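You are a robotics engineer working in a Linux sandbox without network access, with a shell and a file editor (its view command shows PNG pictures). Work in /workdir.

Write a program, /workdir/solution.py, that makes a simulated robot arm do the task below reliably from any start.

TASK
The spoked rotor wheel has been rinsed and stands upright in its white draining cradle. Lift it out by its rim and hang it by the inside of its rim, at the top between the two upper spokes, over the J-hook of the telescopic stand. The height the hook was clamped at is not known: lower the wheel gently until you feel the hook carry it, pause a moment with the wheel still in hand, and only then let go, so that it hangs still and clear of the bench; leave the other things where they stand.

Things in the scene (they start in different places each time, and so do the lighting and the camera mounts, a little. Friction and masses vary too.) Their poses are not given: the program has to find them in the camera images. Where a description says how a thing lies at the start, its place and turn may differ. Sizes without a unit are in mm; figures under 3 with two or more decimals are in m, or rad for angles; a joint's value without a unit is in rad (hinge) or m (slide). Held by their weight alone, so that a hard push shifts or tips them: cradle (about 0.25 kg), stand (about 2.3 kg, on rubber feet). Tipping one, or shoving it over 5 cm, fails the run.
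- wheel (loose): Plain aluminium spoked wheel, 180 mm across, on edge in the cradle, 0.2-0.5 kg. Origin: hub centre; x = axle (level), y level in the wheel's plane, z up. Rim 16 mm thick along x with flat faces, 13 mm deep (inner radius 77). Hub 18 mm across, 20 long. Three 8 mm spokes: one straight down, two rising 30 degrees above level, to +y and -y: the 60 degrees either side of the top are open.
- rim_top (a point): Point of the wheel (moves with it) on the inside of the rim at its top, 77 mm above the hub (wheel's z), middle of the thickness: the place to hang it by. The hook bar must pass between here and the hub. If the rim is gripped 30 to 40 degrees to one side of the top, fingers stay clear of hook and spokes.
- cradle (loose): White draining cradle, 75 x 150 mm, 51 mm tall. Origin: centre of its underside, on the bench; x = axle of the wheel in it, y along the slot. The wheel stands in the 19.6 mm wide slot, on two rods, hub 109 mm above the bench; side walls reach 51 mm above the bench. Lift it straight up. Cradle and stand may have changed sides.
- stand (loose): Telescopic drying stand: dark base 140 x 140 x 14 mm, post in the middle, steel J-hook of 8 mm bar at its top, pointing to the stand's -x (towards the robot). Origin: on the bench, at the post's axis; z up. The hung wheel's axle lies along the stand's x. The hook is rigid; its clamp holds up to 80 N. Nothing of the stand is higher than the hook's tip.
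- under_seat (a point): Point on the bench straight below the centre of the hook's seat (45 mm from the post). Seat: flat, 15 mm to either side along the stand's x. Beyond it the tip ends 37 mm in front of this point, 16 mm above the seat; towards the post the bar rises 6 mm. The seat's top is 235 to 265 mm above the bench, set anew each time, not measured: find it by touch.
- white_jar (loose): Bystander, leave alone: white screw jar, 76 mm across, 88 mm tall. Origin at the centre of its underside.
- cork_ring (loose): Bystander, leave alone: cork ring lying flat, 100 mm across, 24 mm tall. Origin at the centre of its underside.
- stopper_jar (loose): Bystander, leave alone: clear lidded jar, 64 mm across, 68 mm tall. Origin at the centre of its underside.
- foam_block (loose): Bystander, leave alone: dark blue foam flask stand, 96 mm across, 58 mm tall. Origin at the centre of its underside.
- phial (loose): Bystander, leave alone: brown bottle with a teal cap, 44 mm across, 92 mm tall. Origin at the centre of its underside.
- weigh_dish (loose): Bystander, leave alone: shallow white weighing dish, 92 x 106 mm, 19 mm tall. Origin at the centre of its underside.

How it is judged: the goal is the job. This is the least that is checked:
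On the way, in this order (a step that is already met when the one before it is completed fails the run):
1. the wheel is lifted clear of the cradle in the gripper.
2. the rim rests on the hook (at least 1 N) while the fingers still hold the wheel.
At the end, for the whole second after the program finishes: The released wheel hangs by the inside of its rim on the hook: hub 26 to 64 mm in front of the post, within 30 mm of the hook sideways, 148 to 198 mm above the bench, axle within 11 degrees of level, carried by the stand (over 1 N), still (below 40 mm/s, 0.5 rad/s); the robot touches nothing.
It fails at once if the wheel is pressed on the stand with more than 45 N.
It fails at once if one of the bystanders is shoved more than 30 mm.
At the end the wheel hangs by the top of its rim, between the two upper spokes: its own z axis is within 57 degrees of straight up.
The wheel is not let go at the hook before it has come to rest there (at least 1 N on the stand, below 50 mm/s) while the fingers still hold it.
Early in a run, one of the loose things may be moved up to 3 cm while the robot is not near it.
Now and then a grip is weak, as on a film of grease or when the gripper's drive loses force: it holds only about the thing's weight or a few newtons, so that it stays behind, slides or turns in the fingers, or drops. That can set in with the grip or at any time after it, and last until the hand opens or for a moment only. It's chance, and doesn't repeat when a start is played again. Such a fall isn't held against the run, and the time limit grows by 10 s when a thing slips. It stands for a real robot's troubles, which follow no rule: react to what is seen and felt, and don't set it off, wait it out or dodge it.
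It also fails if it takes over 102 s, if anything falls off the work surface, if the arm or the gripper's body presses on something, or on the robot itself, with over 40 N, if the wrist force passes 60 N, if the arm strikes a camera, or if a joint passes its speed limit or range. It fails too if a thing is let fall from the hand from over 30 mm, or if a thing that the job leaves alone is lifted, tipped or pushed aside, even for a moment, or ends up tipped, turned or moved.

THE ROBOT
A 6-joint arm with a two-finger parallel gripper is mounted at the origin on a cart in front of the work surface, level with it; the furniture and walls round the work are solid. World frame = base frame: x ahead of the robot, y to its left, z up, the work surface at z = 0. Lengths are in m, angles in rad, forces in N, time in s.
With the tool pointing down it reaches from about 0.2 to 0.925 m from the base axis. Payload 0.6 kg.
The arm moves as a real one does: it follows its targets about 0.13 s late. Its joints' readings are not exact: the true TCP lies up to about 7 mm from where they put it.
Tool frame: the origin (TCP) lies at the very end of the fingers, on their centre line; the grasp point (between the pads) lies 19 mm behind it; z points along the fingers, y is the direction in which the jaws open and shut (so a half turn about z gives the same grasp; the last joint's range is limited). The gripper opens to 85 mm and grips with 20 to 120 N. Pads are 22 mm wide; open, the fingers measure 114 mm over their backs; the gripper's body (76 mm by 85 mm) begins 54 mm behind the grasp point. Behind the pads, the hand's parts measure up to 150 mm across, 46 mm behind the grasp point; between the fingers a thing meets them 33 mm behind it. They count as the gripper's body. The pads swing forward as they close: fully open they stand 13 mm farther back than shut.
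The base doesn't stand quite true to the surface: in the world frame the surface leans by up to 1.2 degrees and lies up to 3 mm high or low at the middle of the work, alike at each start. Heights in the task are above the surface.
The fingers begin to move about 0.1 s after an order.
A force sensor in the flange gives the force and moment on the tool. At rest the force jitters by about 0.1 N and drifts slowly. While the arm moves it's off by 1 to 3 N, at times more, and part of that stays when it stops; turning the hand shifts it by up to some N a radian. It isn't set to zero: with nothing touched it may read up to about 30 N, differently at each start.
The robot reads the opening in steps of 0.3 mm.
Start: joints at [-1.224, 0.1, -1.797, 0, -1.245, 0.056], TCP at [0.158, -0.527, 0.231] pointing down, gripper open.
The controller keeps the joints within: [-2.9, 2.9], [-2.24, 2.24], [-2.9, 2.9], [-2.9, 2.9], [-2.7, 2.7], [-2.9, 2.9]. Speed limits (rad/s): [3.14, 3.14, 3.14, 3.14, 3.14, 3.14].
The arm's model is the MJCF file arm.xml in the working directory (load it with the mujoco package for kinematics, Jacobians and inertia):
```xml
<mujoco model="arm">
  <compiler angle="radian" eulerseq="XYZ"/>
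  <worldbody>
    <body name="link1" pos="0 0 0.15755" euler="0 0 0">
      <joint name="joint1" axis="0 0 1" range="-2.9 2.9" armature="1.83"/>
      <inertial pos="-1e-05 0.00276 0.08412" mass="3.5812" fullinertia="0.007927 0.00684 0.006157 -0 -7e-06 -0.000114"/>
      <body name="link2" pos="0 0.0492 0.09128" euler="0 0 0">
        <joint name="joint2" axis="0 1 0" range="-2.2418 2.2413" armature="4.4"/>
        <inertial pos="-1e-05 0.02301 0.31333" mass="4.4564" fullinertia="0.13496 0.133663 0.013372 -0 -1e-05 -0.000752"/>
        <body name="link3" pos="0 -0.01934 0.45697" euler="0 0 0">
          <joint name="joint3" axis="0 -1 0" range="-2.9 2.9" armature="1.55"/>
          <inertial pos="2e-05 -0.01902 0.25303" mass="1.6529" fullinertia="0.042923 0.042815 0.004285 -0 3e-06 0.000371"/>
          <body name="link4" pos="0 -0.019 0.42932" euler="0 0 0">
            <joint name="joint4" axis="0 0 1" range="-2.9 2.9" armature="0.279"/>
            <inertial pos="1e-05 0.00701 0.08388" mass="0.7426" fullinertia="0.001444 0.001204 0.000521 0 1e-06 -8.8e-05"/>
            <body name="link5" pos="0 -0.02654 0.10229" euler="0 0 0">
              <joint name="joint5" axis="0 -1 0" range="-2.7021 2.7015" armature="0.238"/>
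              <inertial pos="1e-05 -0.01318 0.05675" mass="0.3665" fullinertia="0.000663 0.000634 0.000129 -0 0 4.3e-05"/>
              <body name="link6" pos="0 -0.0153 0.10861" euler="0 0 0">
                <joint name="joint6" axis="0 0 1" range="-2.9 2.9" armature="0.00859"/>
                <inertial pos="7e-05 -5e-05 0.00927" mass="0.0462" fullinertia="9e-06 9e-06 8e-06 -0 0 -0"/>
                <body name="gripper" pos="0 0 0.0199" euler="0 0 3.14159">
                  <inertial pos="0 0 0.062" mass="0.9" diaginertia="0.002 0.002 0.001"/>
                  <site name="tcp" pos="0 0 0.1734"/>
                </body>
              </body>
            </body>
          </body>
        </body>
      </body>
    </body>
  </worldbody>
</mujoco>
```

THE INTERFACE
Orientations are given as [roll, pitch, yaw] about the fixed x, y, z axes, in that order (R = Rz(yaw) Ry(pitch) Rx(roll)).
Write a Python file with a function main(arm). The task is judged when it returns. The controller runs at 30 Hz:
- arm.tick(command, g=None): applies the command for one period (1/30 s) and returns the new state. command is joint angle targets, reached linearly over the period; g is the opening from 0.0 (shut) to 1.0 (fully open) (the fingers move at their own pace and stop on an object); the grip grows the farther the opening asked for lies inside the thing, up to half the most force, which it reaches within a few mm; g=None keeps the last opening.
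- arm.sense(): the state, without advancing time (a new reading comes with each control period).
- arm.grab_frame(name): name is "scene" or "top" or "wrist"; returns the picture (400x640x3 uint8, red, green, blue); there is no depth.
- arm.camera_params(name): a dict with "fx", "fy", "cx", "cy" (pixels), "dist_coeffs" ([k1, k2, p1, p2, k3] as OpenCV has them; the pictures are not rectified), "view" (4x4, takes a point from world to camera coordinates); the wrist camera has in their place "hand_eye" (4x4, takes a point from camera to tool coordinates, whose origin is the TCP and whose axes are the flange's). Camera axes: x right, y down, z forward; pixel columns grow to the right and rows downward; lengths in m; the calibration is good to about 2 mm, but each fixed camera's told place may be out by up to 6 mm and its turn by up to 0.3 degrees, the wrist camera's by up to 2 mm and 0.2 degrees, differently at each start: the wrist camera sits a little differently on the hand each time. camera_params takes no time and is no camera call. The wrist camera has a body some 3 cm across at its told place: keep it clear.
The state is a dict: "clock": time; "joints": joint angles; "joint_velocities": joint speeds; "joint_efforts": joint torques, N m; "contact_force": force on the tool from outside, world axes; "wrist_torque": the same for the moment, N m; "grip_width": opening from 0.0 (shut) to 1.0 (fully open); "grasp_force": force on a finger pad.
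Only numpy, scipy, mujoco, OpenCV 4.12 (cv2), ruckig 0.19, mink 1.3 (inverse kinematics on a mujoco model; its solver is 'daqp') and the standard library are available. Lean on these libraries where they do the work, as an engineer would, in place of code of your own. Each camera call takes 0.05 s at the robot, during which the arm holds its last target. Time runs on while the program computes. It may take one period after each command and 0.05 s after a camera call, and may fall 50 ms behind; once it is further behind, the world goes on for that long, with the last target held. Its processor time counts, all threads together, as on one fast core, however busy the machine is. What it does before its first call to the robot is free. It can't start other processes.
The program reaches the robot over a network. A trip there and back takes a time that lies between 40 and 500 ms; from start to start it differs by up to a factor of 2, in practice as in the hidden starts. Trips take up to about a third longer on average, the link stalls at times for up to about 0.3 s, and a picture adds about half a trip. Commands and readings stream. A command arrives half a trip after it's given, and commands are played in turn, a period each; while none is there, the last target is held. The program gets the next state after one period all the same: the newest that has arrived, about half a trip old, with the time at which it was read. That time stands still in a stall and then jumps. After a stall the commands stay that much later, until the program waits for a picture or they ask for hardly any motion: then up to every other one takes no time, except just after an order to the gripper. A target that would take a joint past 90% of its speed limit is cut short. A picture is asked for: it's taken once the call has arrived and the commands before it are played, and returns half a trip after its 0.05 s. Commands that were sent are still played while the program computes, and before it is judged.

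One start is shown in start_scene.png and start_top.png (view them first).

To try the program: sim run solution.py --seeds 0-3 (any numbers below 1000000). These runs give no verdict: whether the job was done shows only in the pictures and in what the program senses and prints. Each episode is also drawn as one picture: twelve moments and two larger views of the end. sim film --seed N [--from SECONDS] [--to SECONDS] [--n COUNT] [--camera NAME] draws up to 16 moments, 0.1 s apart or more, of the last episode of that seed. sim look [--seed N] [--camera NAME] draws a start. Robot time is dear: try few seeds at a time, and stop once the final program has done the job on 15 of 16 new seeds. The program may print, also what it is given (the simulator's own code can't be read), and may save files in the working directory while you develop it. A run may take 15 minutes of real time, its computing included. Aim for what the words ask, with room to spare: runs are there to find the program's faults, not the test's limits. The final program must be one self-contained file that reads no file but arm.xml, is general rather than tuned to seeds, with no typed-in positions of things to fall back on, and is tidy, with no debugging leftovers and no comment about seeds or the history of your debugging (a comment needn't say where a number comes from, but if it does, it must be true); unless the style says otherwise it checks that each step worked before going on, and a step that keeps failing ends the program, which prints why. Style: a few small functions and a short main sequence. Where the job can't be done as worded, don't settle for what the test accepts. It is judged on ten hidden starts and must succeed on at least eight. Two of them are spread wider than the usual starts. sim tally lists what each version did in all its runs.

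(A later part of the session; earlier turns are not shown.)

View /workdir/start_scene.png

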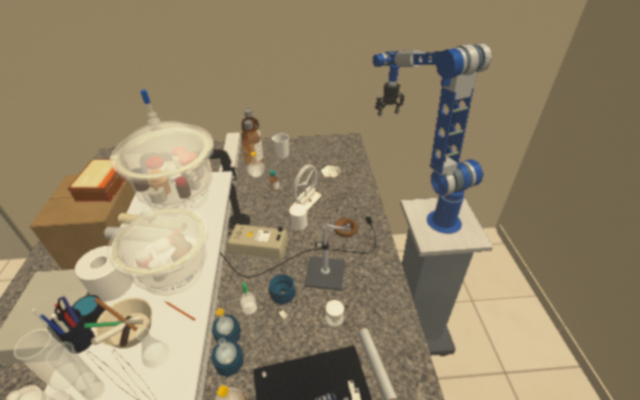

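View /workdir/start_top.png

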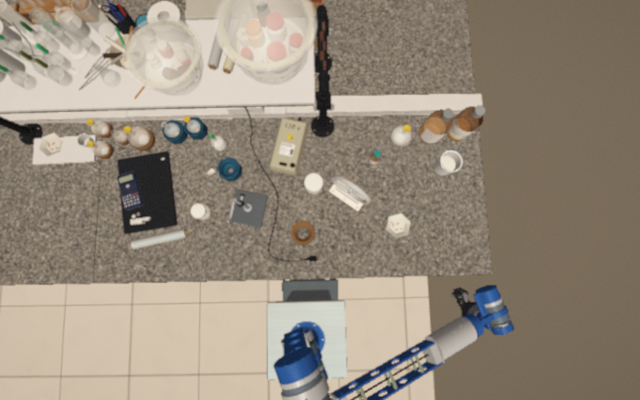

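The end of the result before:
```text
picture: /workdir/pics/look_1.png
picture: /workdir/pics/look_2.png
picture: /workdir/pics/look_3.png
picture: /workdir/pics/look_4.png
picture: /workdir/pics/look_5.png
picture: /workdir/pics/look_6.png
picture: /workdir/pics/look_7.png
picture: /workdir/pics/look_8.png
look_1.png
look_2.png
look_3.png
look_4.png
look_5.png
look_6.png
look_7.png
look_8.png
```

```bash
cd /workdir; python -c "
import cv2,numpy as np
ims=[cv2.imread(f'pics/look_{i}.png') for i in range(1,9)]
print([i.shape for i in ims])
c=[cv2.resize(i[90:300,150:470],None,fx=2,fy=2,interpolation=cv2.INTER_CUBIC) for i in ims[:6]]
cv2.imwrite('m.png',np.vstack([np.hstack(c[0:2]),np.hstack(c[2:4]),np.hstack(c[4:6])]))
"
```

View /workdir/m.png

View /workdir/pics/look_7.png

```text
[(400, 640, 3), (400, 640, 3), (400, 640, 3), (400, 640, 3), (400, 640, 3), (400, 640, 3), (400, 640, 3), (400, 640, 3)]
```

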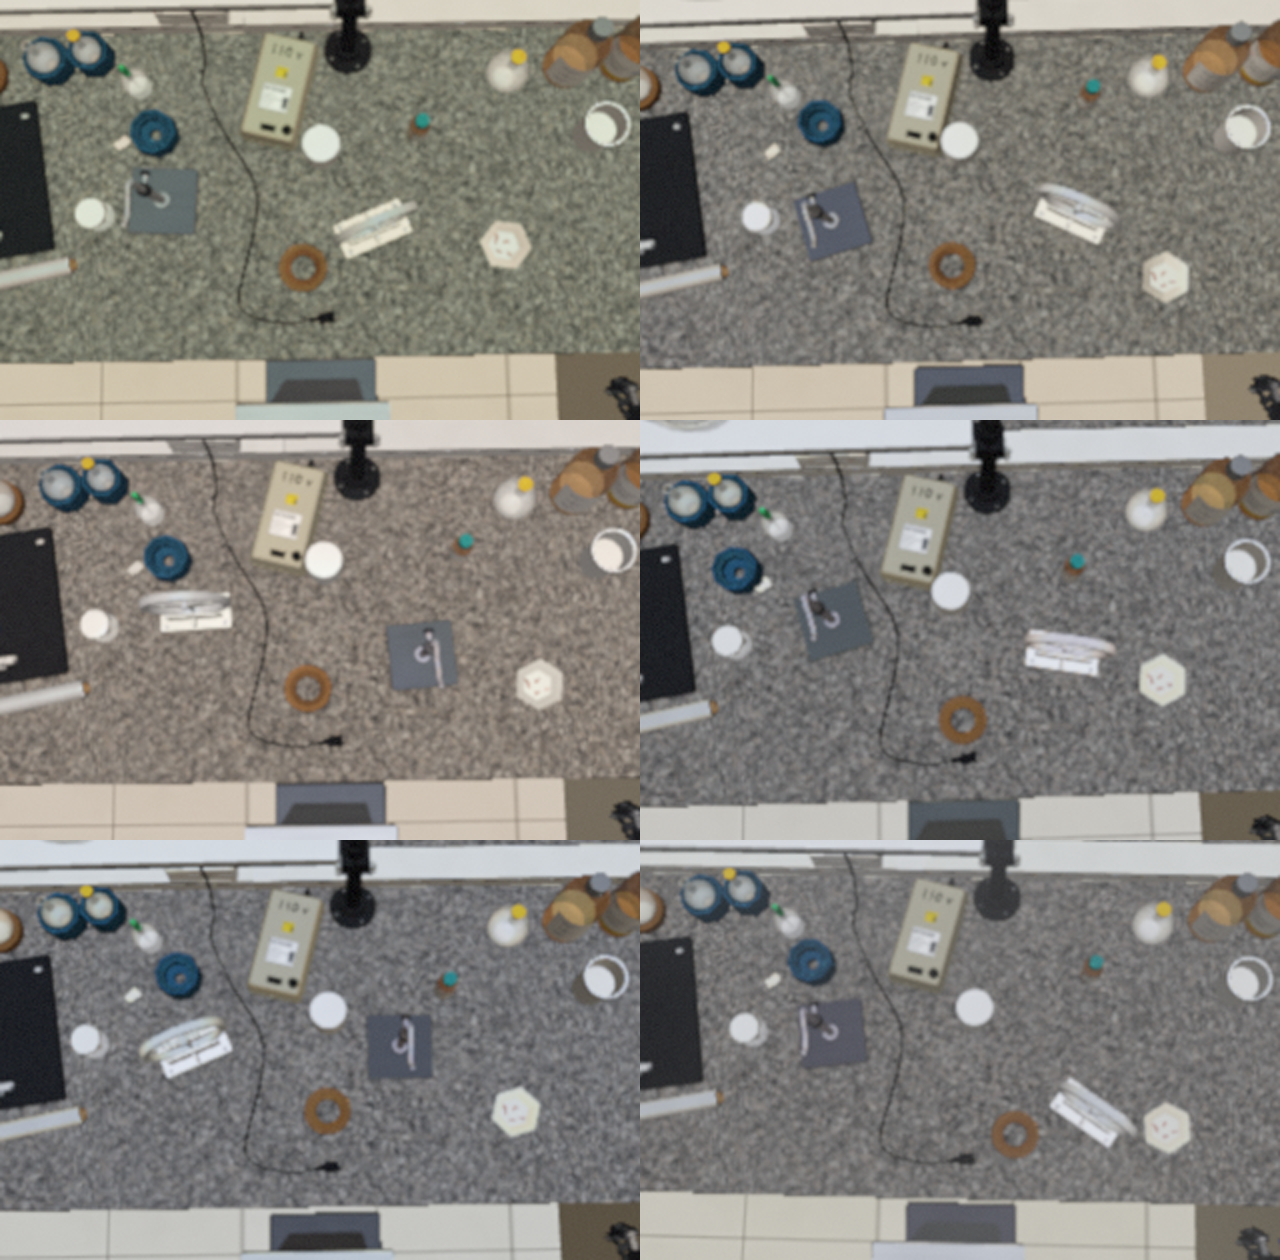

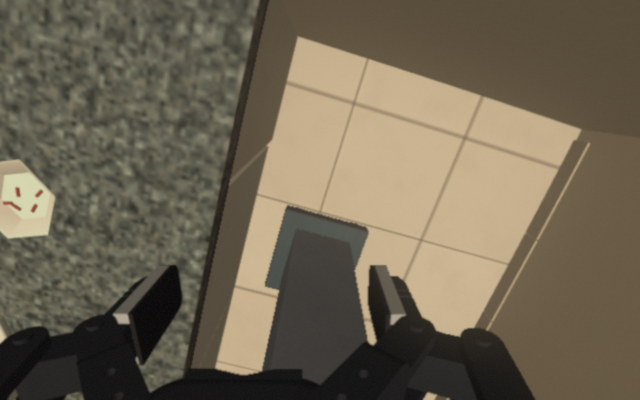

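```bash
cd /workdir; mkdir -p dev; cat > dev/p0.py <<'E'
import numpy as np, cv2, pickle
def main(arm):
    np.set_printoptions(precision=4,suppress=True)
    P={n:arm.camera_params(n) for n in('top','scene','wrist')}
    print(P); s=arm.sense(); print(s)
    I={}
    for n in P:
        I[n]=arm.grab_frame(n); print(arm.sense()['clock'])
    pickle.dump((P,I),open('/workdir/dev/p0.pkl','wb'))
E
sim run dev/p0.py --seeds 1; ls dev pics
```

```text
seed 1: ran (2.88 s, 0.05 s of it while the program computed)
  peaks (forces smoothed over 0.04 s; joint_speed as a share of its limit): {'wrist_N': 0.02, 'joint_speed': 0.0}
  printed:
    {'top': {'fx': 349.13061620265495, 'fy': 349.13061620265495, 'cx': 319.956495165131, 'cy': 199.09406351915965, 'dist_coeffs': array([-0.0253,  0.    ,  0.    ,  0.    ,  0.    ]), 'view': array([[-0.0191, -0.9996,  0.0211, -0.0469],
           [-0.9948,  0.0169, -0.1009,  0.5232],
           [ 0.1005, -0.023 , -0.9947,  1.4105],
           [ 0.    ,  0.    ,  0.    ,  1.    ]])}, 'scene': {'fx': 373.8822192539744, 'fy': 373.8822192539744, 'cx': 316.90718222289524, 'cy': 195.78337770953482, 'dist_coeffs': array([0.007, 0.   , 0.   , 0.   , 0.   ]), 'view': array([[-0.9968,  0.0801,  0.0051,  0.5603],
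           [ 0.0471,  0.6347, -0.7714,  0.0851],
           [-0.065 , -0.7686, -0.6364,  1.6442],
           [ 0.    ,  0.    ,  0.    ,  1.    ]])}, 'wrist': {'fx': 326.38397425398756, 'fy': 326.38397425398756, 'cx': 317.20977672458633, 'cy': 201.6743999126424, 'dist_coeffs': array([-0.027,  0.   ,  0.   ,  0.   ,  0.   ]), 'hand_eye': array([[-0.0004, -0.9508, -0.3099,  0.0788],
           [ 1.    , -0.0004, -0.0001,  0.0175],
           [-0.    , -0.3099,  0.9508, -0.1422],
           [ 0.    ,  0.    ,  0.    ,  1.    ]])}}
    {'clock': 0.0, 'joints': array([-1.2236,  0.1003, -1.7971,  0.    , -1.2447,  0.0564]), 'joint_velocities': array([ 0.0002,  0.0003, -0.0009,  0.0001,  0.0022,  0.0008]), 'joint_efforts': array([  0.2804, -17.2143,  14.7865,  -0.427 ,   0.0097,   0.0035]), 'contact_force': array([  2.6862, -17.6954,  -7.9528]), 'wrist_torque': array([ 0.0551, -0.0072,  0.0506]), 'grasp_force': 0.0, 'grip_width': 1.0016861826697891}
    0.4
    0.8667
    1.4333
1 run
dev:
p0.pkl
p0.py

pics:
look_1.png
look_2.png
look_3.png
look_4.png
look_5.png
look_6.png
look_7.png
look_8.png
```

```bash
cd /workdir; mkdir -p dev/tops; for s in $(seq 0 47); do f=$(sim look --seed $s --camera top | awk '{print $2}'); mv $f dev/tops/$s.png; done
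cat > dev/o.py <<'E'
import cv2,numpy as np,pickle
P,I=pickle.load(open('dev/p0.pkl','rb'));c=P['top']
def ortho(im,z,res=.004):
    xs=np.arange(.8,.18,-res);ys=np.arange(.55,-.55,-res)
    X,Y=np.meshgrid(xs,ys,indexing='ij');p=np.stack([X,Y,X*0+z],-1)@c['view'][:3,:3].T+c['view'][:3,3]
    u=p[...,:2]/p[...,2:];u=u*(1+c['dist_coeffs'][0]*(u**2).sum(-1,keepdims=True))
    return cv2.remap(im,(u[...,0]*c['fx']+c['cx']).astype('f4'),(u[...,1]*c['fy']+c['cy']).astype('f4'),cv2.INTER_LINEAR)
o=[ortho(cv2.imread(f'dev/tops/{s}.png'),0) for s in range(48)]
cv2.imwrite('m.png',np.vstack([np.hstack(o[i:i+6]) for i in range(0,48,6)]))
E
python dev/o.py
```

View /workdir/m.png

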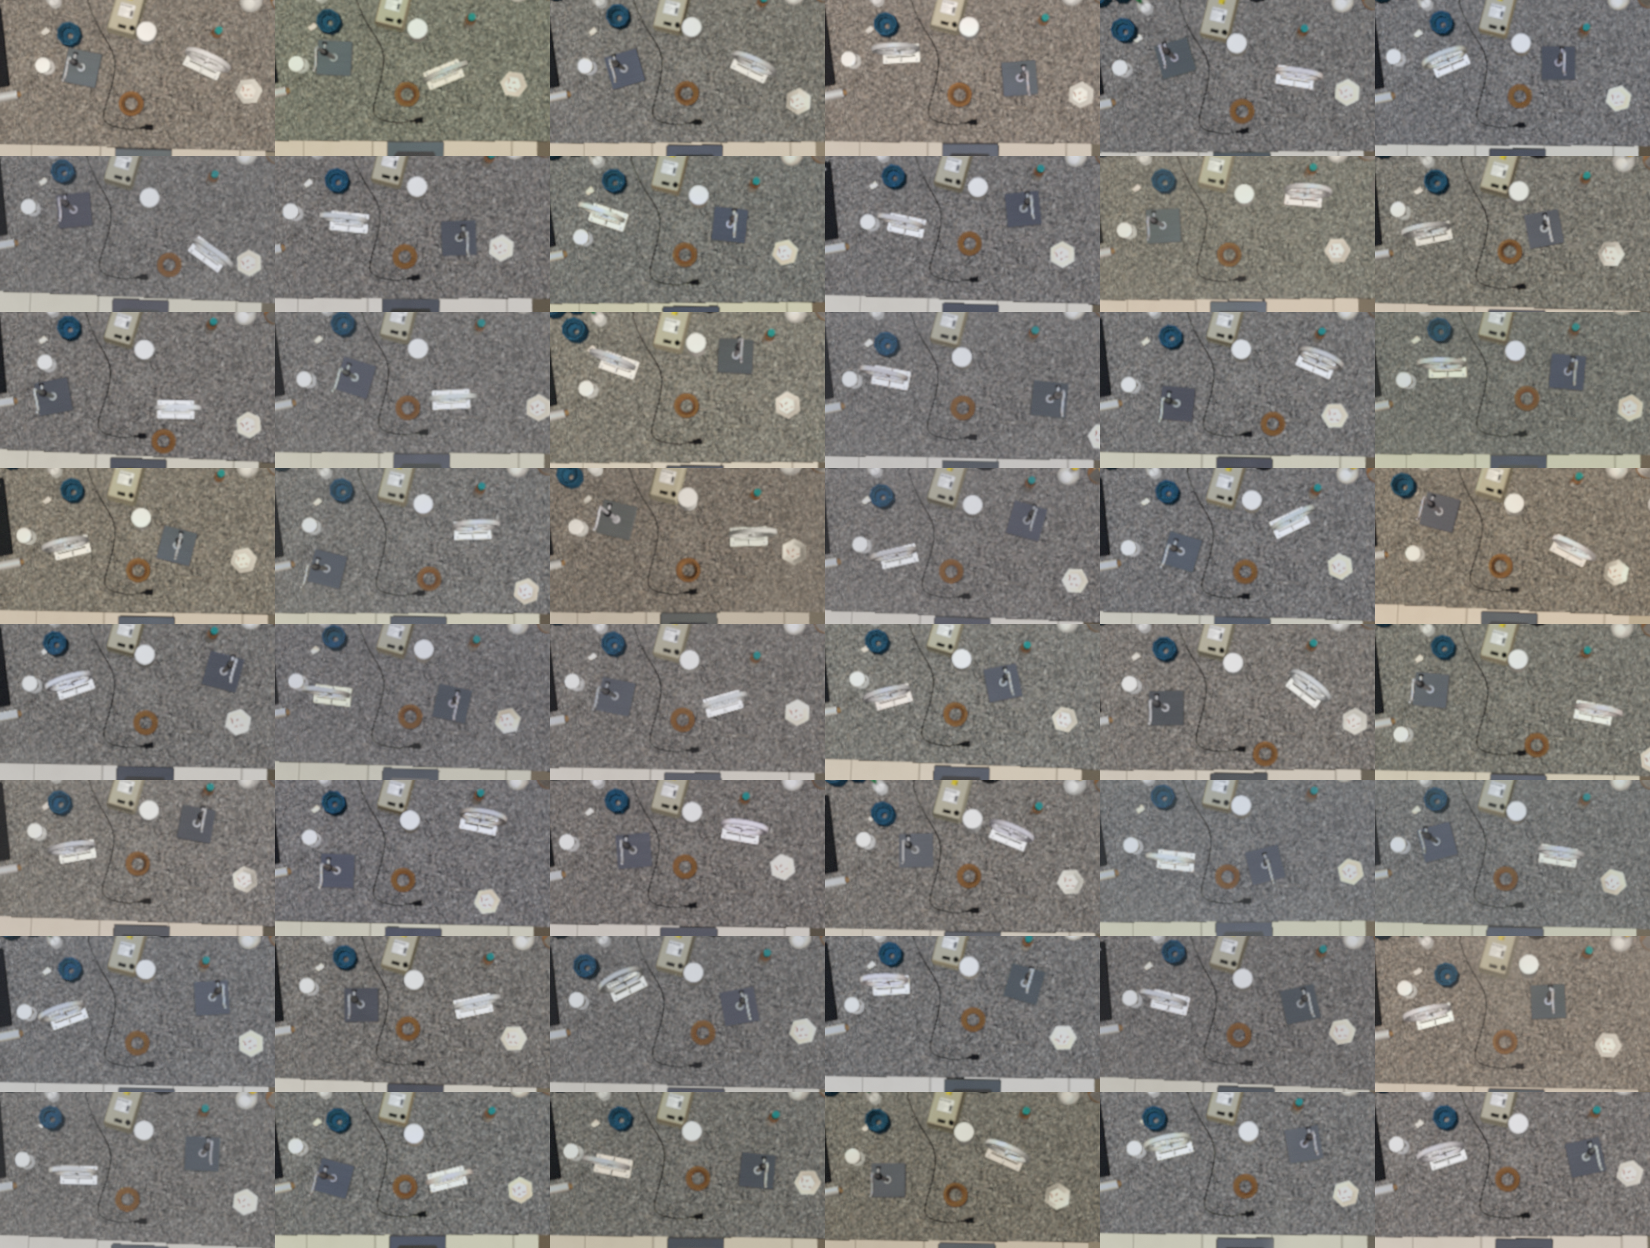

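```bash
cd /workdir; cat >> dev/o.py <<'E'
out=[]
for s in [0,1,6,10,20,23,28,33,34,38,41,45]:
    f=np.log(o[s].astype('f4')+5); f-=np.median(f.reshape(-1,3),0)
    g=f.mean(2); bl=cv2.GaussianBlur(f[...,0]-f[...,2],(0,0),1)
    sd=np.sqrt(np.maximum(cv2.blur(g*g,(5,5))-cv2.blur(g,(5,5))**2,0)); sd/=np.median(sd)
    out.append(np.hstack([o[s]]+[cv2.cvtColor(np.clip(a,0,255).astype('u1'),8) for a in(128+bl*500,128+g*200,sd*128)]))
cv2.imwrite('m.png',np.vstack(out[:8]))
E
python dev/o.py
```

View /workdir/m.png

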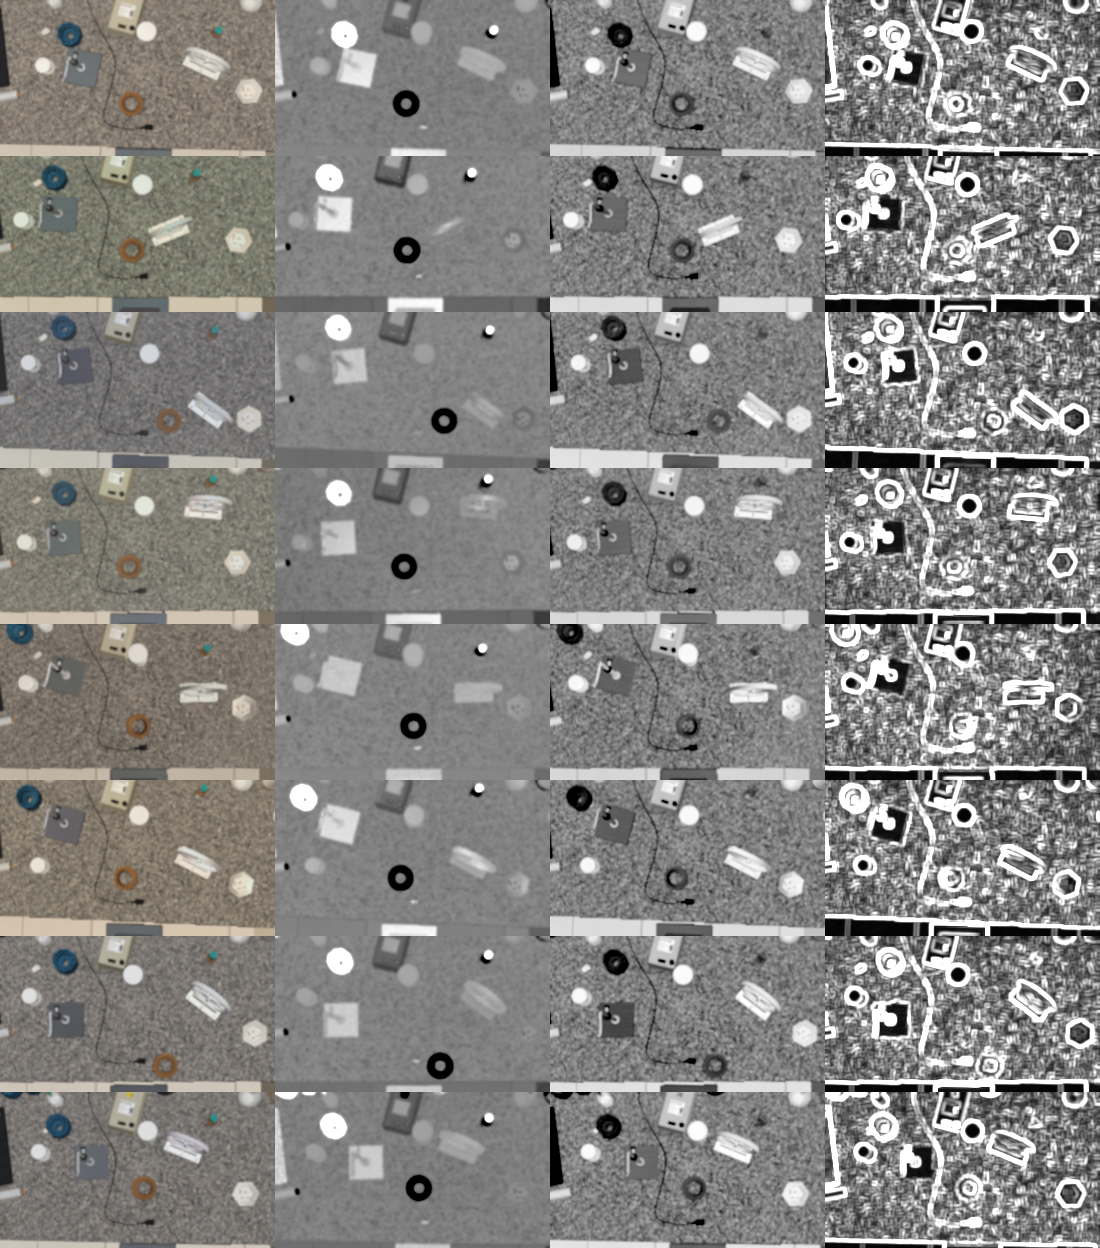

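```bash
cd /workdir; cat > dev/base.py <<'E'
import cv2
import mink
import mujoco
import numpy as np
from ruckig import InputParameter, Ruckig, Trajectory
from scipy.spatial.transform import Rotation

cv2.setNumThreads(1)
DT = 1 / 30

def pose(xyz=(0, 0, 0), rpy=(0, 0, 0)):
    T = np.eye(4)
    T[:3, :3] = Rotation.from_euler("xyz", rpy).as_matrix()
    T[:3, 3] = xyz
    return T

def apply(T, points):
    return np.asarray(points) @ T[:3, :3].T + T[:3, 3]

def profile(start, goal, speed, accel):
    n = len(start)
    request, path = InputParameter(n), Trajectory(n)
    request.current_position, request.target_position = list(start), list(goal)
    request.max_velocity, request.max_acceleration = [speed] * n, [accel] * n
    request.max_jerk = [6 * accel] * n
    Ruckig(n).calculate(request, path)
    return [np.array(path.at_time(min(t, path.duration))[0]) for t in np.arange(DT, path.duration + DT, DT)]

class Robot:
    def __init__(self, arm):
        self.arm = arm
        self.model = mujoco.MjModel.from_xml_path("arm.xml")
        self.config = mink.Configuration(self.model)
        self.task = mink.FrameTask("tcp", "site", position_cost=1.0, orientation_cost=0.3)
        self.limits = [mink.ConfigurationLimit(self.model)]
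        self.cameras = {n: arm.camera_params(n) for n in ("top", "scene", "wrist")}
        self.state = arm.sense()
        self.q = np.array(self.state["joints"])
        self.log=[]

    def fk(self, q):
        self.config.update(q)
        return self.config.get_transform_frame_to_world("tcp", "site").as_matrix()

    def ik(self, T, q):
        self.config.update(q)
        self.task.set_target(mink.SE3.from_matrix(T))
        for _ in range(60):
            if np.linalg.norm(self.task.compute_error(self.config)) < 2e-5:
                return self.config.q.copy()
            v = mink.solve_ik(self.config, [self.task], 1.0, "daqp", damping=1e-5, limits=self.limits)
            self.config.integrate_inplace(v * min(1.0, 0.3 / np.abs(v).max()), 1.0)
        raise RuntimeError("out of reach")

    def tick(self, q=None, g=None):
        if q is not None:
            self.q = q
        self.state = self.arm.tick(self.q, g)
        self.log.append((self.q.copy(),self.state))

    def settle(self):
        for _ in range(60):
            self.tick()
            if np.abs(self.state["joints"] - self.q).max() < 2e-3 and np.abs(self.state["joint_velocities"]).max() < 0.01:
                return
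        print('no settle',self.state["joints"] - self.q)

    def swing(self, T):
        for q in profile(self.q, self.ik(T, self.q), 1.2, 2.5):
            self.tick(q)

    def line(self, T, speed=0.2):
        a = mink.SE3.from_matrix(self.fk(self.q))
        shift = T[:3, 3] - a.translation()
        turn = (a.rotation().inverse() @ mink.SO3.from_matrix(T[:3, :3])).log()
        length = max(np.linalg.norm(shift), 0.2 * np.linalg.norm(turn), 1e-5)
        for s, in profile([0], [length], speed, 0.5):
            f = s / length
            step = mink.SE3.from_rotation_and_translation(a.rotation() @ mink.SO3.exp(f * turn), a.translation() + f * shift)
            self.tick(self.ik(step.as_matrix(), self.q))

    def look(self, name):
        self.settle()
        image = self.arm.grab_frame(name)
        self.state = self.arm.sense()
        cam = self.cameras[name]
        view = np.linalg.inv(self.fk(self.state["joints"]) @ cam["hand_eye"]) if name == "wrist" else cam["view"]
        return View(image, cam, view)

class View:
    def __init__(self, image, cam, view):
        self.image, self.cam, self.view = image, cam, np.asarray(view)
    def project(self, points):
        p = apply(self.view, points)
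        u = p[..., :2] / np.maximum(p[..., 2:], 1e-3)
        r2 = np.minimum((u ** 2).sum(-1, keepdims=True), 3)
        u = u * (1 + self.cam["dist_coeffs"][0] * r2)
        return u * [self.cam["fx"], self.cam["fy"]] + [self.cam["cx"], self.cam["cy"]]

def find_rectangle(view, z, size, feature, res=0.005):
    xs, ys = np.arange(0.2, 0.86, res), np.arange(-0.6, 0.6, res)
    X, Y = np.meshgrid(xs, ys, indexing="ij")
    uv = view.project(np.stack([X, Y, np.full_like(X, z)], -1)).astype(np.float32)
    colour = np.log(cv2.remap(view.image, uv, None, cv2.INTER_LINEAR).astype(np.float32) + 5)
    colour -= np.median(colour.reshape(-1, 3), 0)
    mask = feature(colour).astype(np.float32)
    a, b = np.meshgrid(*[np.arange(-26, 27) * res] * 2, indexing="ij")
    best = (-1, None)
    for yaw in np.radians(np.arange(-size[2], size[2], 4)):
        c, s = np.cos(yaw), np.sin(yaw)
        outside = np.maximum(abs(c * a + s * b) - size[0] / 2, abs(c * b - s * a) - size[1] / 2)
        inner, band = outside < 0, (outside >= 0) & (outside < 0.025)
        score = cv2.filter2D(mask, -1, inner / inner.sum() - band / band.sum())
        i, j = np.unravel_index(score.argmax(), score.shape)
        if score[i, j] > best[0]:
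            best = (score[i, j], np.array([xs[i], ys[j], yaw]))
    return best

def slate(c):
    blue = cv2.GaussianBlur(c[..., 2] - c[..., 0], (0, 0), 0.8)
    return np.clip((blue - 0.04) / 0.06, 0, 1) * (blue < 0.5) * (c.mean(2) > -0.8) * (c.mean(2) < 0.25)

def white(c):
    return np.clip((c.mean(2) - 0.2) / 0.2, 0, 1)
E
cat > dev/t1.py <<'E'
import sys,pickle,time;sys.path.insert(0,'dev')
from base import *
P,I=pickle.load(open('dev/p0.pkl','rb'));c=P['top']
out=[]
for s in range(48):
    im=cv2.imread(f'dev/tops/{s}.png');v=View(im[...,::-1].copy(),c,c['view'])
    t=time.time()
    a=find_rectangle(v,.014,(.14,.14,44),slate);b=find_rectangle(v,.04,(.085,.155,88),white)
    print(s,np.round(a[0],2),a[1].round(2),np.round(b[0],2),b[1].round(2),round(time.time()-t,2))
    for (sc,p),z,w,h in((a,.014,.07,.07),(b,.04,.0375,.075)):
        cv2.polylines(im,[v.project(apply(pose((p[0],p[1],z),(0,0,p[2])),[[w,h,0],[-w,h,0],[-w,-h,0],[w,-h,0]])).round().astype('i4')],True,(0,0,255))
    out.append(im[130:280,170:440])
cv2.imwrite('m.png',np.vstack([np.hstack(out[i:i+6]) for i in range(0,48,6)]))
E
python dev/t1.py
```

View /workdir/m.png

```text
0 0.88 [ 0.53  0.22 -0.21] 0.86 [ 0.55 -0.26 -0.42] 0.66
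1 0.89 [ 0.57  0.31 -0.07] 0.83 [ 0.2 -0.2  0. ] 0.63
2 0.89 [0.53 0.25 0.28] 0.81 [ 0.53 -0.25 -0.42] 0.66
3 0.92 [ 0.49 -0.22  0.07] 0.71 [ 0.2   0.16 -0.07] 0.6
4 0.81 [0.57 0.25 0.28] 0.85 [ 0.49 -0.22 -0.21] 0.62
5 0.86 [ 0.55 -0.18  0.  ] 0.81 [0.56 0.25 0.35] 0.48
6 0.75 [0.59 0.25 0.  ] 0.8 [ 0.41 -0.27 -0.7 ] 0.47
7 0.86 [ 0.48 -0.18  0.07] 0.82 [ 0.54  0.25 -0.07] 0.53
8 0.85 [ 0.53 -0.16 -0.14] 0.78 [ 0.55  0.32 -0.28] 0.53
9 0.84 [ 0.59 -0.24  0.07] 0.77 [ 0.52  0.22 -0.28] 0.49
10 0.93 [0.52 0.3  0.  ] 0.76 [ 0.64 -0.26  0.  ] 0.53
11 0.87 [ 0.51 -0.12  0.21] 0.64 [0.49 0.32 0.14] 0.55
12 0.85 [0.46 0.34 0.14] 0.83 [ 0.41 -0.15 -0.07] 0.49
13 0.83 [ 0.54  0.23 -0.28] 0.85 [ 0.45 -0.15  0.  ] 0.45
14 0.9 [ 0.63 -0.19  0.  ] 0.77 [ 0.59  0.27 -0.28] 0.43
15 0.77 [ 0.45 -0.34 -0.07] 0.77 [ 0.54  0.28 -0.07] 0.44
16 0.8 [0.44 0.24 0.  ] 0.76 [ 0.6  -0.31 -0.35] 0.42
17 0.89 [ 0.56 -0.21 -0.07] 0.73 [0.58 0.26 0.  ] 0.41
18 0.92 [ 0.49 -0.15 -0.28] 0.7 [0.48 0.27 0.21] 0.47
19 0.78 [ 0.4   0.34 -0.28] 0.78 [ 0.55 -0.23  0.  ] 0.49
20 0.85 [ 0.6   0.28 -0.28] 0.7 [ 0.53 -0.24  0.  ] 0.5
21 0.87 [ 0.59 -0.25 -0.28] 0.73 [0.45 0.25 0.28] 0.49
22 0.81 [ 0.47  0.23 -0.28] 0.81 [ 0.58 -0.2   0.42] 0.51
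23 0.9 [ 0.63  0.29 -0.28] 0.79 [ 0.47 -0.22 -0.42] 0.51
24 0.84 [ 0.61 -0.34 -0.28] 0.83 [0.2  0.16 0.  ] 0.49
25 0.83 [ 0.49 -0.15 -0.21] 0.78 [0.2 0.2 0. ] 0.42
26 0.88 [ 0.51  0.29 -0.21] 0.85 [ 0.48 -0.14  0.28] 0.43
27 0.87 [ 0.57 -0.16  0.21] 0.73 [ 0.2  -0.18 -0.07] 0.42
28 0.89 [0.47 0.28 0.  ] 0.82 [ 0.54 -0.27 -0.63] 0.42
29 0.87 [ 0.54  0.33 -0.07] 0.81 [ 0.45 -0.31 -0.28] 0.43
30 0.83 [ 0.63 -0.23 -0.21] 0.72 [0.2  0.17 0.  ] 0.44
31 0.81 [0.44 0.3  0.  ] 0.71 [0.2  0.59 0.  ] 0.43
32 0.87 [0.52 0.22 0.07] 0.85 [ 0.59 -0.21 -0.14] 0.44
33 0.89 [0.52 0.19 0.  ] 0.83 [ 0.58 -0.18 -0.42] 0.41
34 0.82 [ 0.46 -0.11  0.28] 0.8 [ 0.48  0.25 -0.07] 0.44
35 0.82 [0.55 0.3  0.28] 0.8 [ 0.5  -0.18 -0.21] 0.42
36 0.81 [ 0.55 -0.29  0.  ] 0.81 [0.49 0.28 0.35] 0.41
37 0.92 [0.53 0.21 0.  ] 0.83 [ 0.52 -0.24  0.21] 0.43
38 0.83 [ 0.52 -0.2   0.21] 0.57 [0.6  0.24 0.49] 0.51
39 0.82 [ 0.61 -0.24 -0.28] 0.83 [0.2  0.15 0.  ] 0.58
40 0.81 [ 0.53 -0.24  0.21] 0.79 [ 0.54  0.27 -0.28] 0.51
41 0.91 [ 0.54 -0.14  0.  ] 0.76 [0.48 0.31 0.21] 0.46
42 0.87 [ 0.56 -0.25  0.  ] 0.76 [0.47 0.24 0.  ] 0.43
43 0.88 [ 0.46  0.32 -0.28] 0.84 [ 0.45 -0.13  0.28] 0.5
44 0.84 [ 0.49 -0.27 -0.07] 0.78 [ 0.5   0.3  -0.21] 0.54
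45 0.93 [0.45 0.3  0.  ] 0.77 [ 0.55 -0.16 -0.42] 0.55
46 0.79 [ 0.59 -0.26  0.14] 0.8 [0.58 0.26 0.21] 0.54
47 0.87 [ 0.54 -0.29  0.21] 0.78 [0.55 0.26 0.28] 0.7
```

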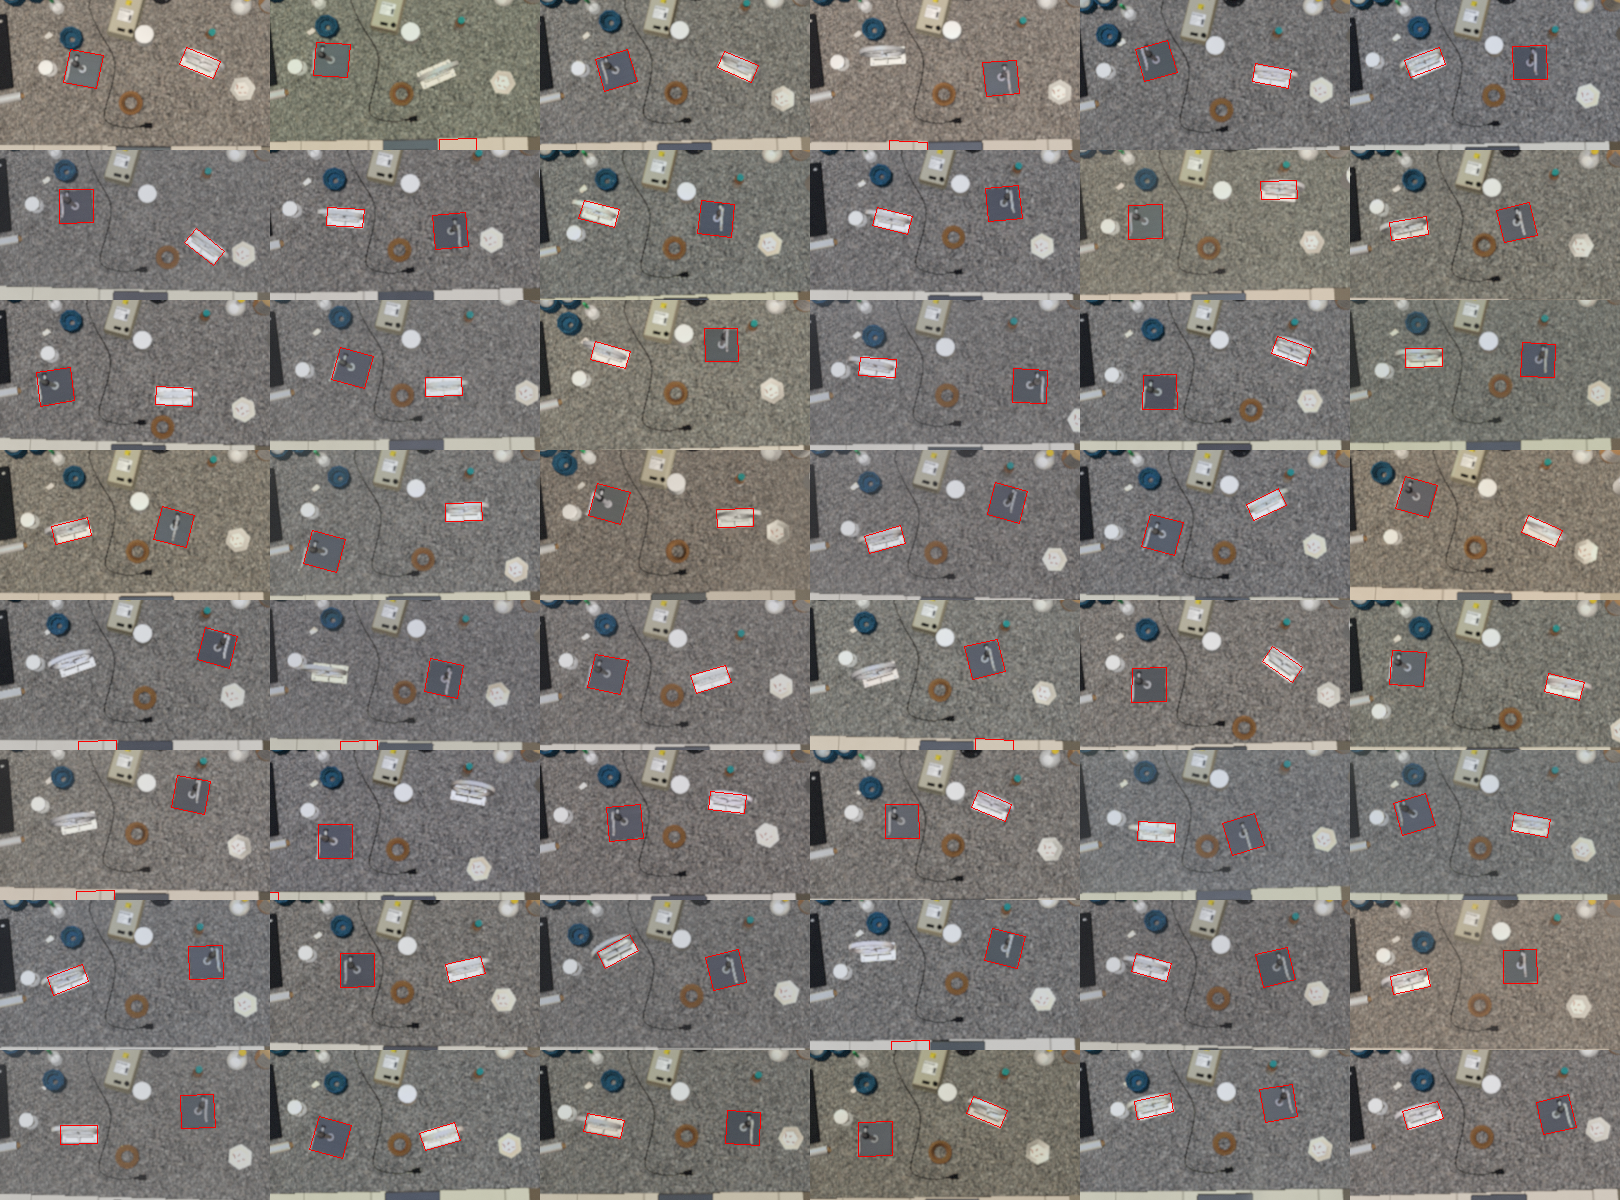

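```bash
cd /workdir; sed -i 's/np.arange(0.2, 0.86, res)/np.arange(0.27, 0.84, res)/; s/band \/ band.sum())$/band \/ band.sum(), borderType=cv2.BORDER_REPLICATE)/' dev/base.py; python dev/t1.py | awk '{print}' | cut -c1-70 | head -50 | awk '{printf "%s | ", $0; if(NR%2==0)print ""}'
cat dev/base.py > dev/c1.py; cat >> dev/c1.py <<'E'

import pickle
def aim(r, F, target, side, roll, pitch, dist):
    """hand pose that shows target (frame F) a little above the picture's middle"""
    T = F @ pose(target) @ pose(rpy=(0,roll,0)) @ pose(rpy=(pitch*side,0,0)) @ pose(rpy=(np.pi,0,side*np.pi/2))
    p = apply(r.cameras['wrist']['hand_eye'], np.array([0,-0.15,1])*dist)
    return T @ pose(-p)
def main(arm):
    r=Robot(arm); np.set_printoptions(precision=3,suppress=True)
    print(r.fk(r.q))
    top=r.look('top')
    s=find_rectangle(top,.014,(.14,.14,44),slate)[1];c=find_rectangle(top,.04,(.085,.155,88),white)[1]
    S=pose((s[0],s[1],0),(0,0,s[2]));C=pose((c[0],c[1],0),(0,0,c[2]))
    T=r.fk(r.q);T[2,3]=.38;r.line(T)
    D={'s':s,'c':c,'top':top.__dict__,'sv':[],'cv':[]}
    side=-1
    for k,F,tg,vs in(('sv',S,(-.04,0,.2),[(0,0,.29),(-.6,0,.29),(0,.6,.29),(0,-.7,.3)]),('cv',C,(0,0,.12),[(-.7,0,.32),(.4,0,.32),(0,0,.32)])):
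        for roll,pitch,d in vs:
            T=aim(r,F,tg,side,roll,pitch,d)
            r.swing(T); v=r.look('wrist'); D[k].append(v.__dict__); print(k,T[:3,3],r.q,r.state['clock'],r.state['contact_force'])
    D['log']=r.log
    pickle.dump(D,open('/workdir/dev/d_%d.pkl'%(abs(int(s[0]*1000))*1000+abs(int(c[0]*1000))),'wb'))
E
python - <<'E'
import sys,pickle;sys.path.insert(0,'/workdir/dev')
from c1 import *
np.set_printoptions(precision=3,suppress=True)
P,I=pickle.load(open('dev/p0.pkl','rb'))
class A:
    def camera_params(s,n):return P[n]
    def sense(s):return {'joints':np.array([-1.224, 0.1, -1.797, 0, -1.245, 0.056])}
r=Robot(A());print(r.fk(r.q))
for side in(-1,1):
  q=r.q
  for y in (-.25,.25):
   for tg,vs in(((-.04,0,.2),[(0,0,.29),(-.6,0,.29),(0,.6,.29),(0,-.7,.3)]),((0,0,.12),[(-.7,0,.32),(.4,0,.32),(0,0,.32)])):
    for v in vs:
        T=aim(r,pose((.5,y,0)),tg,side,*v)
        try:q=r.ik(T,q)
        except Exception as e: print(e)
        print(side,v,T[:3,3],q)
E
```

```text
0 0.87 [ 0.53  0.22 -0.21] 0.87 [ 0.55 -0.26 -0.42] 0.47 | 1 0.89 [ 0.57  0.31 -0.07] 0.78 [ 0.5  -0.12  0.42] 0.48 | 
2 0.88 [0.53 0.25 0.28] 0.81 [ 0.53 -0.25 -0.42] 0.5 | 3 0.92 [ 0.49 -0.22  0.07] 0.68 [0.59 0.25 0.07] 0.47 | 
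4 0.81 [0.57 0.25 0.28] 0.85 [ 0.49 -0.22 -0.21] 0.47 | 5 0.84 [ 0.55 -0.18  0.  ] 0.82 [0.56 0.25 0.35] 0.48 | 
6 0.75 [0.59 0.25 0.  ] 0.8 [ 0.41 -0.27 -0.7 ] 0.53 | 7 0.85 [ 0.48 -0.18  0.07] 0.83 [ 0.54  0.25 -0.07] 0.52 | 
8 0.85 [ 0.53 -0.16 -0.14] 0.78 [ 0.55  0.32 -0.28] 0.5 | 9 0.83 [ 0.59 -0.24  0.07] 0.77 [ 0.52  0.22 -0.28] 0.47 | 
10 0.92 [0.52 0.3  0.  ] 0.76 [ 0.64 -0.26  0.  ] 0.53 | 11 0.87 [ 0.51 -0.12  0.21] 0.64 [0.49 0.32 0.14] 0.52 | 
12 0.83 [0.46 0.34 0.14] 0.83 [ 0.41 -0.15 -0.07] 0.51 | 13 0.83 [ 0.54  0.23 -0.28] 0.85 [ 0.45 -0.15  0.  ] 0.48 | 
14 0.9 [ 0.63 -0.19  0.  ] 0.77 [ 0.59  0.27 -0.28] 0.53 | 15 0.77 [ 0.45 -0.34 -0.07] 0.78 [ 0.54  0.28 -0.07] 0.59 | 
16 0.8 [0.44 0.24 0.  ] 0.76 [ 0.6  -0.31 -0.35] 0.56 | 17 0.89 [ 0.56 -0.21 -0.07] 0.74 [0.58 0.26 0.  ] 0.52 | 
18 0.92 [ 0.49 -0.15 -0.28] 0.71 [0.49 0.26 0.21] 0.49 | 19 0.8 [ 0.4   0.34 -0.28] 0.79 [ 0.55 -0.23  0.  ] 0.49 | 
20 0.85 [ 0.6   0.28 -0.28] 0.7 [ 0.53 -0.24  0.  ] 0.52 | 21 0.85 [ 0.59 -0.25 -0.28] 0.73 [0.45 0.25 0.28] 0.45 | 
22 0.81 [ 0.47  0.23 -0.28] 0.81 [ 0.58 -0.2   0.42] 0.45 | 23 0.9 [ 0.63  0.29 -0.28] 0.8 [ 0.47 -0.22 -0.42] 0.46 | 
24 0.83 [ 0.61 -0.34 -0.28] 0.83 [0.56 0.25 0.28] 0.41 | 25 0.8 [ 0.49 -0.15 -0.28] 0.73 [ 0.52  0.32 -0.07] 0.46 | 
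26 0.89 [ 0.51  0.29 -0.21] 0.85 [ 0.48 -0.14  0.28] 0.52 | 27 0.88 [ 0.57 -0.16  0.21] 0.73 [0.51 0.28 0.28] 0.49 | 
28 0.89 [0.47 0.28 0.  ] 0.82 [ 0.54 -0.27 -0.63] 0.48 | 29 0.86 [ 0.54  0.33 -0.07] 0.81 [ 0.45 -0.31 -0.28] 0.56 | 
30 0.8 [ 0.63 -0.23 -0.21] 0.73 [0.52 0.24 0.21] 0.57 | 31 0.82 [0.44 0.3  0.  ] 0.71 [ 0.63 -0.26 -0.14] 0.45 | 
32 0.87 [0.52 0.22 0.07] 0.85 [ 0.59 -0.21 -0.14] 0.49 | 33 0.89 [0.52 0.19 0.  ] 0.83 [ 0.58 -0.18 -0.42] 0.45 | 
34 0.79 [ 0.46 -0.11  0.28] 0.8 [ 0.48  0.25 -0.07] 0.43 | 35 0.85 [0.55 0.3  0.28] 0.8 [ 0.5  -0.18 -0.21] 0.46 | 
36 0.81 [ 0.55 -0.29  0.  ] 0.81 [0.49 0.28 0.35] 0.55 | 37 0.92 [0.53 0.21 0.  ] 0.83 [ 0.52 -0.24  0.21] 0.64 | 
38 0.83 [ 0.52 -0.2   0.21] 0.57 [0.6  0.24 0.49] 0.62 | 39 0.83 [ 0.61 -0.24 -0.28] 0.82 [0.6  0.29 0.  ] 0.62 | 
40 0.84 [ 0.53 -0.24  0.21] 0.79 [ 0.54  0.27 -0.28] 0.61 | 41 0.9 [ 0.54 -0.14  0.  ] 0.76 [0.48 0.31 0.21] 0.61 | 
42 0.87 [ 0.56 -0.25  0.  ] 0.76 [0.47 0.24 0.  ] 0.46 | 43 0.87 [ 0.46  0.32 -0.28] 0.84 [ 0.45 -0.13  0.28] 0.44 | 
44 0.84 [ 0.49 -0.27 -0.07] 0.78 [ 0.5   0.3  -0.21] 0.44 | 45 0.93 [0.45 0.3  0.  ] 0.77 [ 0.55 -0.16 -0.42] 0.44 | 
46 0.78 [ 0.59 -0.26  0.14] 0.8 [0.58 0.26 0.21] 0.43 | 47 0.87 [ 0.54 -0.29  0.21] 0.79 [0.55 0.26 0.28] 0.44 | 
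[[ 0.287 -0.958 -0.     0.157]
 [-0.958 -0.287  0.    -0.527]
 [-0.     0.    -1.     0.231]
 [ 0.     0.     0.     1.   ]]
-1 (0, 0, 0.29) [ 0.477 -0.22   0.347] [-0.372 -0.009 -1.686  0.    -1.464  1.198]
-1 (-0.6, 0, 0.29) [ 0.391 -0.22   0.331] [-0.696 -0.494 -2.165  0.435 -1.031  0.733]
-1 (0, 0.6, 0.29) [ 0.477 -0.142  0.304] [ 0.108 -0.071 -1.975 -0.612 -1.357  1.85 ]
-1 (0, -0.7, 0.3) [ 0.477 -0.329  0.338] [-0.795  0.417 -1.299  0.501 -1.922  0.83 ]
-1 (-0.7, 0, 0.32) [ 0.399 -0.225  0.267] [-0.755 -0.463 -2.294  0.62  -0.863  0.512]
-1 (0.4, 0, 0.32) [ 0.585 -0.225  0.276] [-0.268  0.489 -1.276 -0.105 -1.763  1.303]
-1 (0, 0, 0.32) [ 0.517 -0.225  0.297] [-0.355  0.092 -1.677  0.    -1.372  1.216]
-1 (0, 0, 0.29) [0.477 0.28  0.347] [ 0.587  0.053 -1.624 -0.    -1.465  2.158]
-1 (-0.6, 0, 0.29) [0.391 0.28  0.331] [ 0.972 -0.376 -2.165 -0.564 -1.059  2.751]
-1 (0, 0.6, 0.29) [0.477 0.358 0.304] [ 0.875  0.432 -1.377 -0.381 -1.799  2.448]
-1 (0, -0.7, 0.3) [0.477 0.171 0.338] [-0.006 -0.082 -1.858  0.71  -1.418  1.433]
out of reach
-1 (-0.7, 0, 0.32) [0.399 0.275 0.267] [-0.006 -0.082 -1.858  0.71  -1.418  1.433]
-1 (0.4, 0, 0.32) [0.585 0.275 0.276] [ 0.414  0.527 -1.2    0.161 -1.781  1.989]
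-1 (0, 0, 0.32) [0.517 0.275 0.297] [ 0.542  0.14  -1.625 -0.    -1.377  2.113]
1 (0, 0, 0.29) [ 0.443 -0.28   0.347] [-0.505 -0.012 -1.69  -0.    -1.464 -2.076]
1 (-0.6, 0, 0.29) [ 0.363 -0.28   0.311] [-0.895 -0.41  -2.144  0.527 -1.067 -2.645]
1 (0, 0.6, 0.29) [ 0.443 -0.358  0.304] [-0.834  0.382 -1.384  0.403 -1.823 -2.392]
1 (0, -0.7, 0.3) [ 0.443 -0.171  0.338] [ 0.101 -0.161 -2.031 -0.707 -1.407 -1.301]
1 (-0.7, 0, 0.32) [ 0.373 -0.275  0.244] [-0.933 -0.372 -2.276  0.714 -0.912 -2.859]
1 (0.4, 0, 0.32) [ 0.553 -0.275  0.29 ] [-0.347  0.454 -1.301 -0.135 -1.763 -1.919]
1 (0, 0, 0.32) [ 0.483 -0.275  0.297] [-0.463  0.074 -1.697  0.    -1.371 -2.033]
1 (0, 0, 0.29) [0.443 0.22  0.347] [ 0.524 -0.078 -1.753  0.    -1.466 -1.047]
1 (-0.6, 0, 0.29) [0.363 0.22  0.311] [ 0.938 -0.541 -2.303 -0.548 -1.064 -0.439]
1 (0, 0.6, 0.29) [0.443 0.142 0.304] [-0.011 -0.151 -1.956  0.612 -1.384 -1.715]
1 (0, -0.7, 0.3) [0.443 0.329 0.338] [ 0.909  0.367 -1.437 -0.431 -1.894 -0.682]
1 (-0.7, 0, 0.32) [0.373 0.225 0.244] [ 0.969 -0.493 -2.455 -0.752 -0.891 -0.2  ]
1 (0.4, 0, 0.32) [0.553 0.225 0.29 ] [ 0.367  0.415 -1.333  0.143 -1.768 -1.203]
1 (0, 0, 0.32) [0.483 0.225 0.297] [ 0.494  0.023 -1.75  -0.    -1.368 -1.077]
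```

```bash
cd /workdir; python - <<'E'
s=open('dev/c1.py').read()
s=s.replace("    side=-1\n","    ab=[np.arctan2(p[1],p[0])-p[2] for p in(s,c)]; side=1 if sum(ab)>0 else -1\n")
s=s.replace("(-.6,0,.29)","(-.5,0,.29)").replace("(-.7,0,.32)","(-.55,0,.32)")
open('dev/c1.py','w').write(s)
E
sim run dev/c1.py --seeds 1-3; ls dev
```

```text
seed 1: ran (21.7 s, 0.44 s of it while the program computed)
  peaks (forces smoothed over 0.04 s; joint_speed as a share of its limit): {'wrist_N': 1.6, 'joint_speed': 0.38}
  printed:
    [[ 0.287 -0.958 -0.     0.158]
     [-0.958 -0.287  0.001 -0.527]
     [-0.001 -0.    -1.     0.231]
     [ 0.     0.     0.     1.   ]]
    sv [0.55  0.342 0.347] [ 0.604  0.258 -1.392 -0.    -1.492  2.245] 5.7 [  0.523 -18.216  -7.529]
    sv [0.477 0.347 0.337] [ 0.875 -0.076 -1.875 -0.456 -1.079  2.68 ] 7.8833 [ -2.358 -18.569  -7.111]
    sv [0.555 0.419 0.304] [ 0.839  0.681 -1.013 -0.378 -1.918  2.436] 10.3833 [  0.584 -14.755  -5.279]
    sv [0.542 0.233 0.338] [ 0.112  0.032 -1.745  0.718 -1.296  1.574] 13.0333 [  0.221 -20.037 -12.98 ]
    cv [ 0.419 -0.133  0.28 ] [-0.548 -0.4   -2.184  0.509 -1.081  0.424] 15.7583 [  0.462 -18.003  -7.767]
    cv [ 0.567 -0.067  0.276] [ 0.016  0.351 -1.466 -0.154 -1.693  1.178] 18.125 [  5.122 -15.608  -9.295]
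    cv [ 0.506 -0.095  0.297] [-0.125 -0.016 -1.789  0.    -1.368  1.027] 20.1917 [  3.234 -17.113  -8.234]
seed 2: ran (20.69 s, 0.28 s of it while the program computed)
  peaks (forces smoothed over 0.04 s; joint_speed as a share of its limit): {'wrist_N': 1.8, 'joint_speed': 0.38}
  printed:
    [[ 0.287 -0.958 -0.     0.158]
     [-0.958 -0.287  0.001 -0.527]
     [-0.001 -0.    -1.     0.231]
     [ 0.     0.     0.     1.   ]]
    sv [0.498 0.22  0.347] [ 0.473  0.033 -1.644  0.    -1.464 -1.377] 4.9083 [ -4.493  -4.253 -25.855]
    sv [0.432 0.201 0.321] [ 0.593 -0.435 -2.167 -0.185 -0.939 -1.183] 6.9833 [ -5.392  -4.604 -27.569]
    sv [0.52  0.145 0.304] [ 0.01   0.122 -1.69   0.576 -1.52  -1.927] 9.2083 [ -4.792  -5.686 -26.064]
    sv [0.468 0.325 0.338] [ 0.928  0.309 -1.52  -0.549 -1.753 -0.9  ] 11.8083 [ -5.335  -4.881 -28.094]
    cv [ 0.442 -0.224  0.262] [-0.402 -0.388 -2.251 -0.013 -0.728 -1.547] 14.5167 [ -3.965  -2.899 -27.987]
    cv [ 0.588 -0.29   0.29 ] [-0.412  0.566 -1.131  0.003 -1.845 -1.563] 17.0667 [ -3.622  -3.624 -26.516]
    cv [ 0.524 -0.261  0.297] [-0.409  0.138 -1.627  0.    -1.377 -1.561] 19.2667 [ -4.018  -2.963 -26.556]
seed 3: ran (21.59 s, 0.34 s of it while the program computed)
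  peaks (forces smoothed over 0.04 s; joint_speed as a share of its limit): {'wrist_N': 1.31, 'joint_speed': 0.38}
  printed:
    [[ 0.287 -0.958 -0.     0.158]
     [-0.958 -0.287  0.001 -0.527]
     [-0.001 -0.    -1.     0.231]
     [ 0.     0.     0.     1.   ]]
    sv [ 0.475 -0.191  0.347] [-0.322 -0.037 -1.715  0.    -1.464  1.179] 4.7333 [ 7.965 -0.753  1.025]
    sv [ 0.403 -0.196  0.337] [-0.587 -0.45  -2.104  0.334 -1.103  0.82 ] 6.7667 [ 8.953 -0.043  2.099]
    sv [ 0.47  -0.114  0.304] [ 0.173 -0.109 -2.01  -0.612 -1.356  1.844] 9.4 [ 8.54  -0.604 -0.363]
    sv [ 0.483 -0.301  0.338] [-0.746  0.4   -1.323  0.49  -1.926  0.807] 12.0833 [ 8.569 -0.692  0.59 ]
    cv [0.521 0.27  0.28 ] [ 0.68  -0.133 -2.051 -0.428 -0.805  2.414] 15.1833 [ 8.004 -0.706  1.106]
    cv [0.683 0.281 0.276] [ 0.383  0.773 -0.828  0.128 -1.92   1.905] 17.9083 [ 8.772 -0.206 -0.577]
    cv [0.616 0.276 0.297] [ 0.468  0.332 -1.394 -0.    -1.416  1.969] 20.1167 [ 9.167 -0.469  0.409]
seed 1 drawn, picture: /workdir/pics/film_4_1.png
seed 2 drawn, picture: /workdir/pics/film_4_2.png
seed 3 drawn, picture: /workdir/pics/film_4_3.png
3 run
base.py
c1.py
d_500600.pkl
d_545550.pkl
d_570500.pkl
o.py
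p0.pkl
p0.py
t1.py
tops
```

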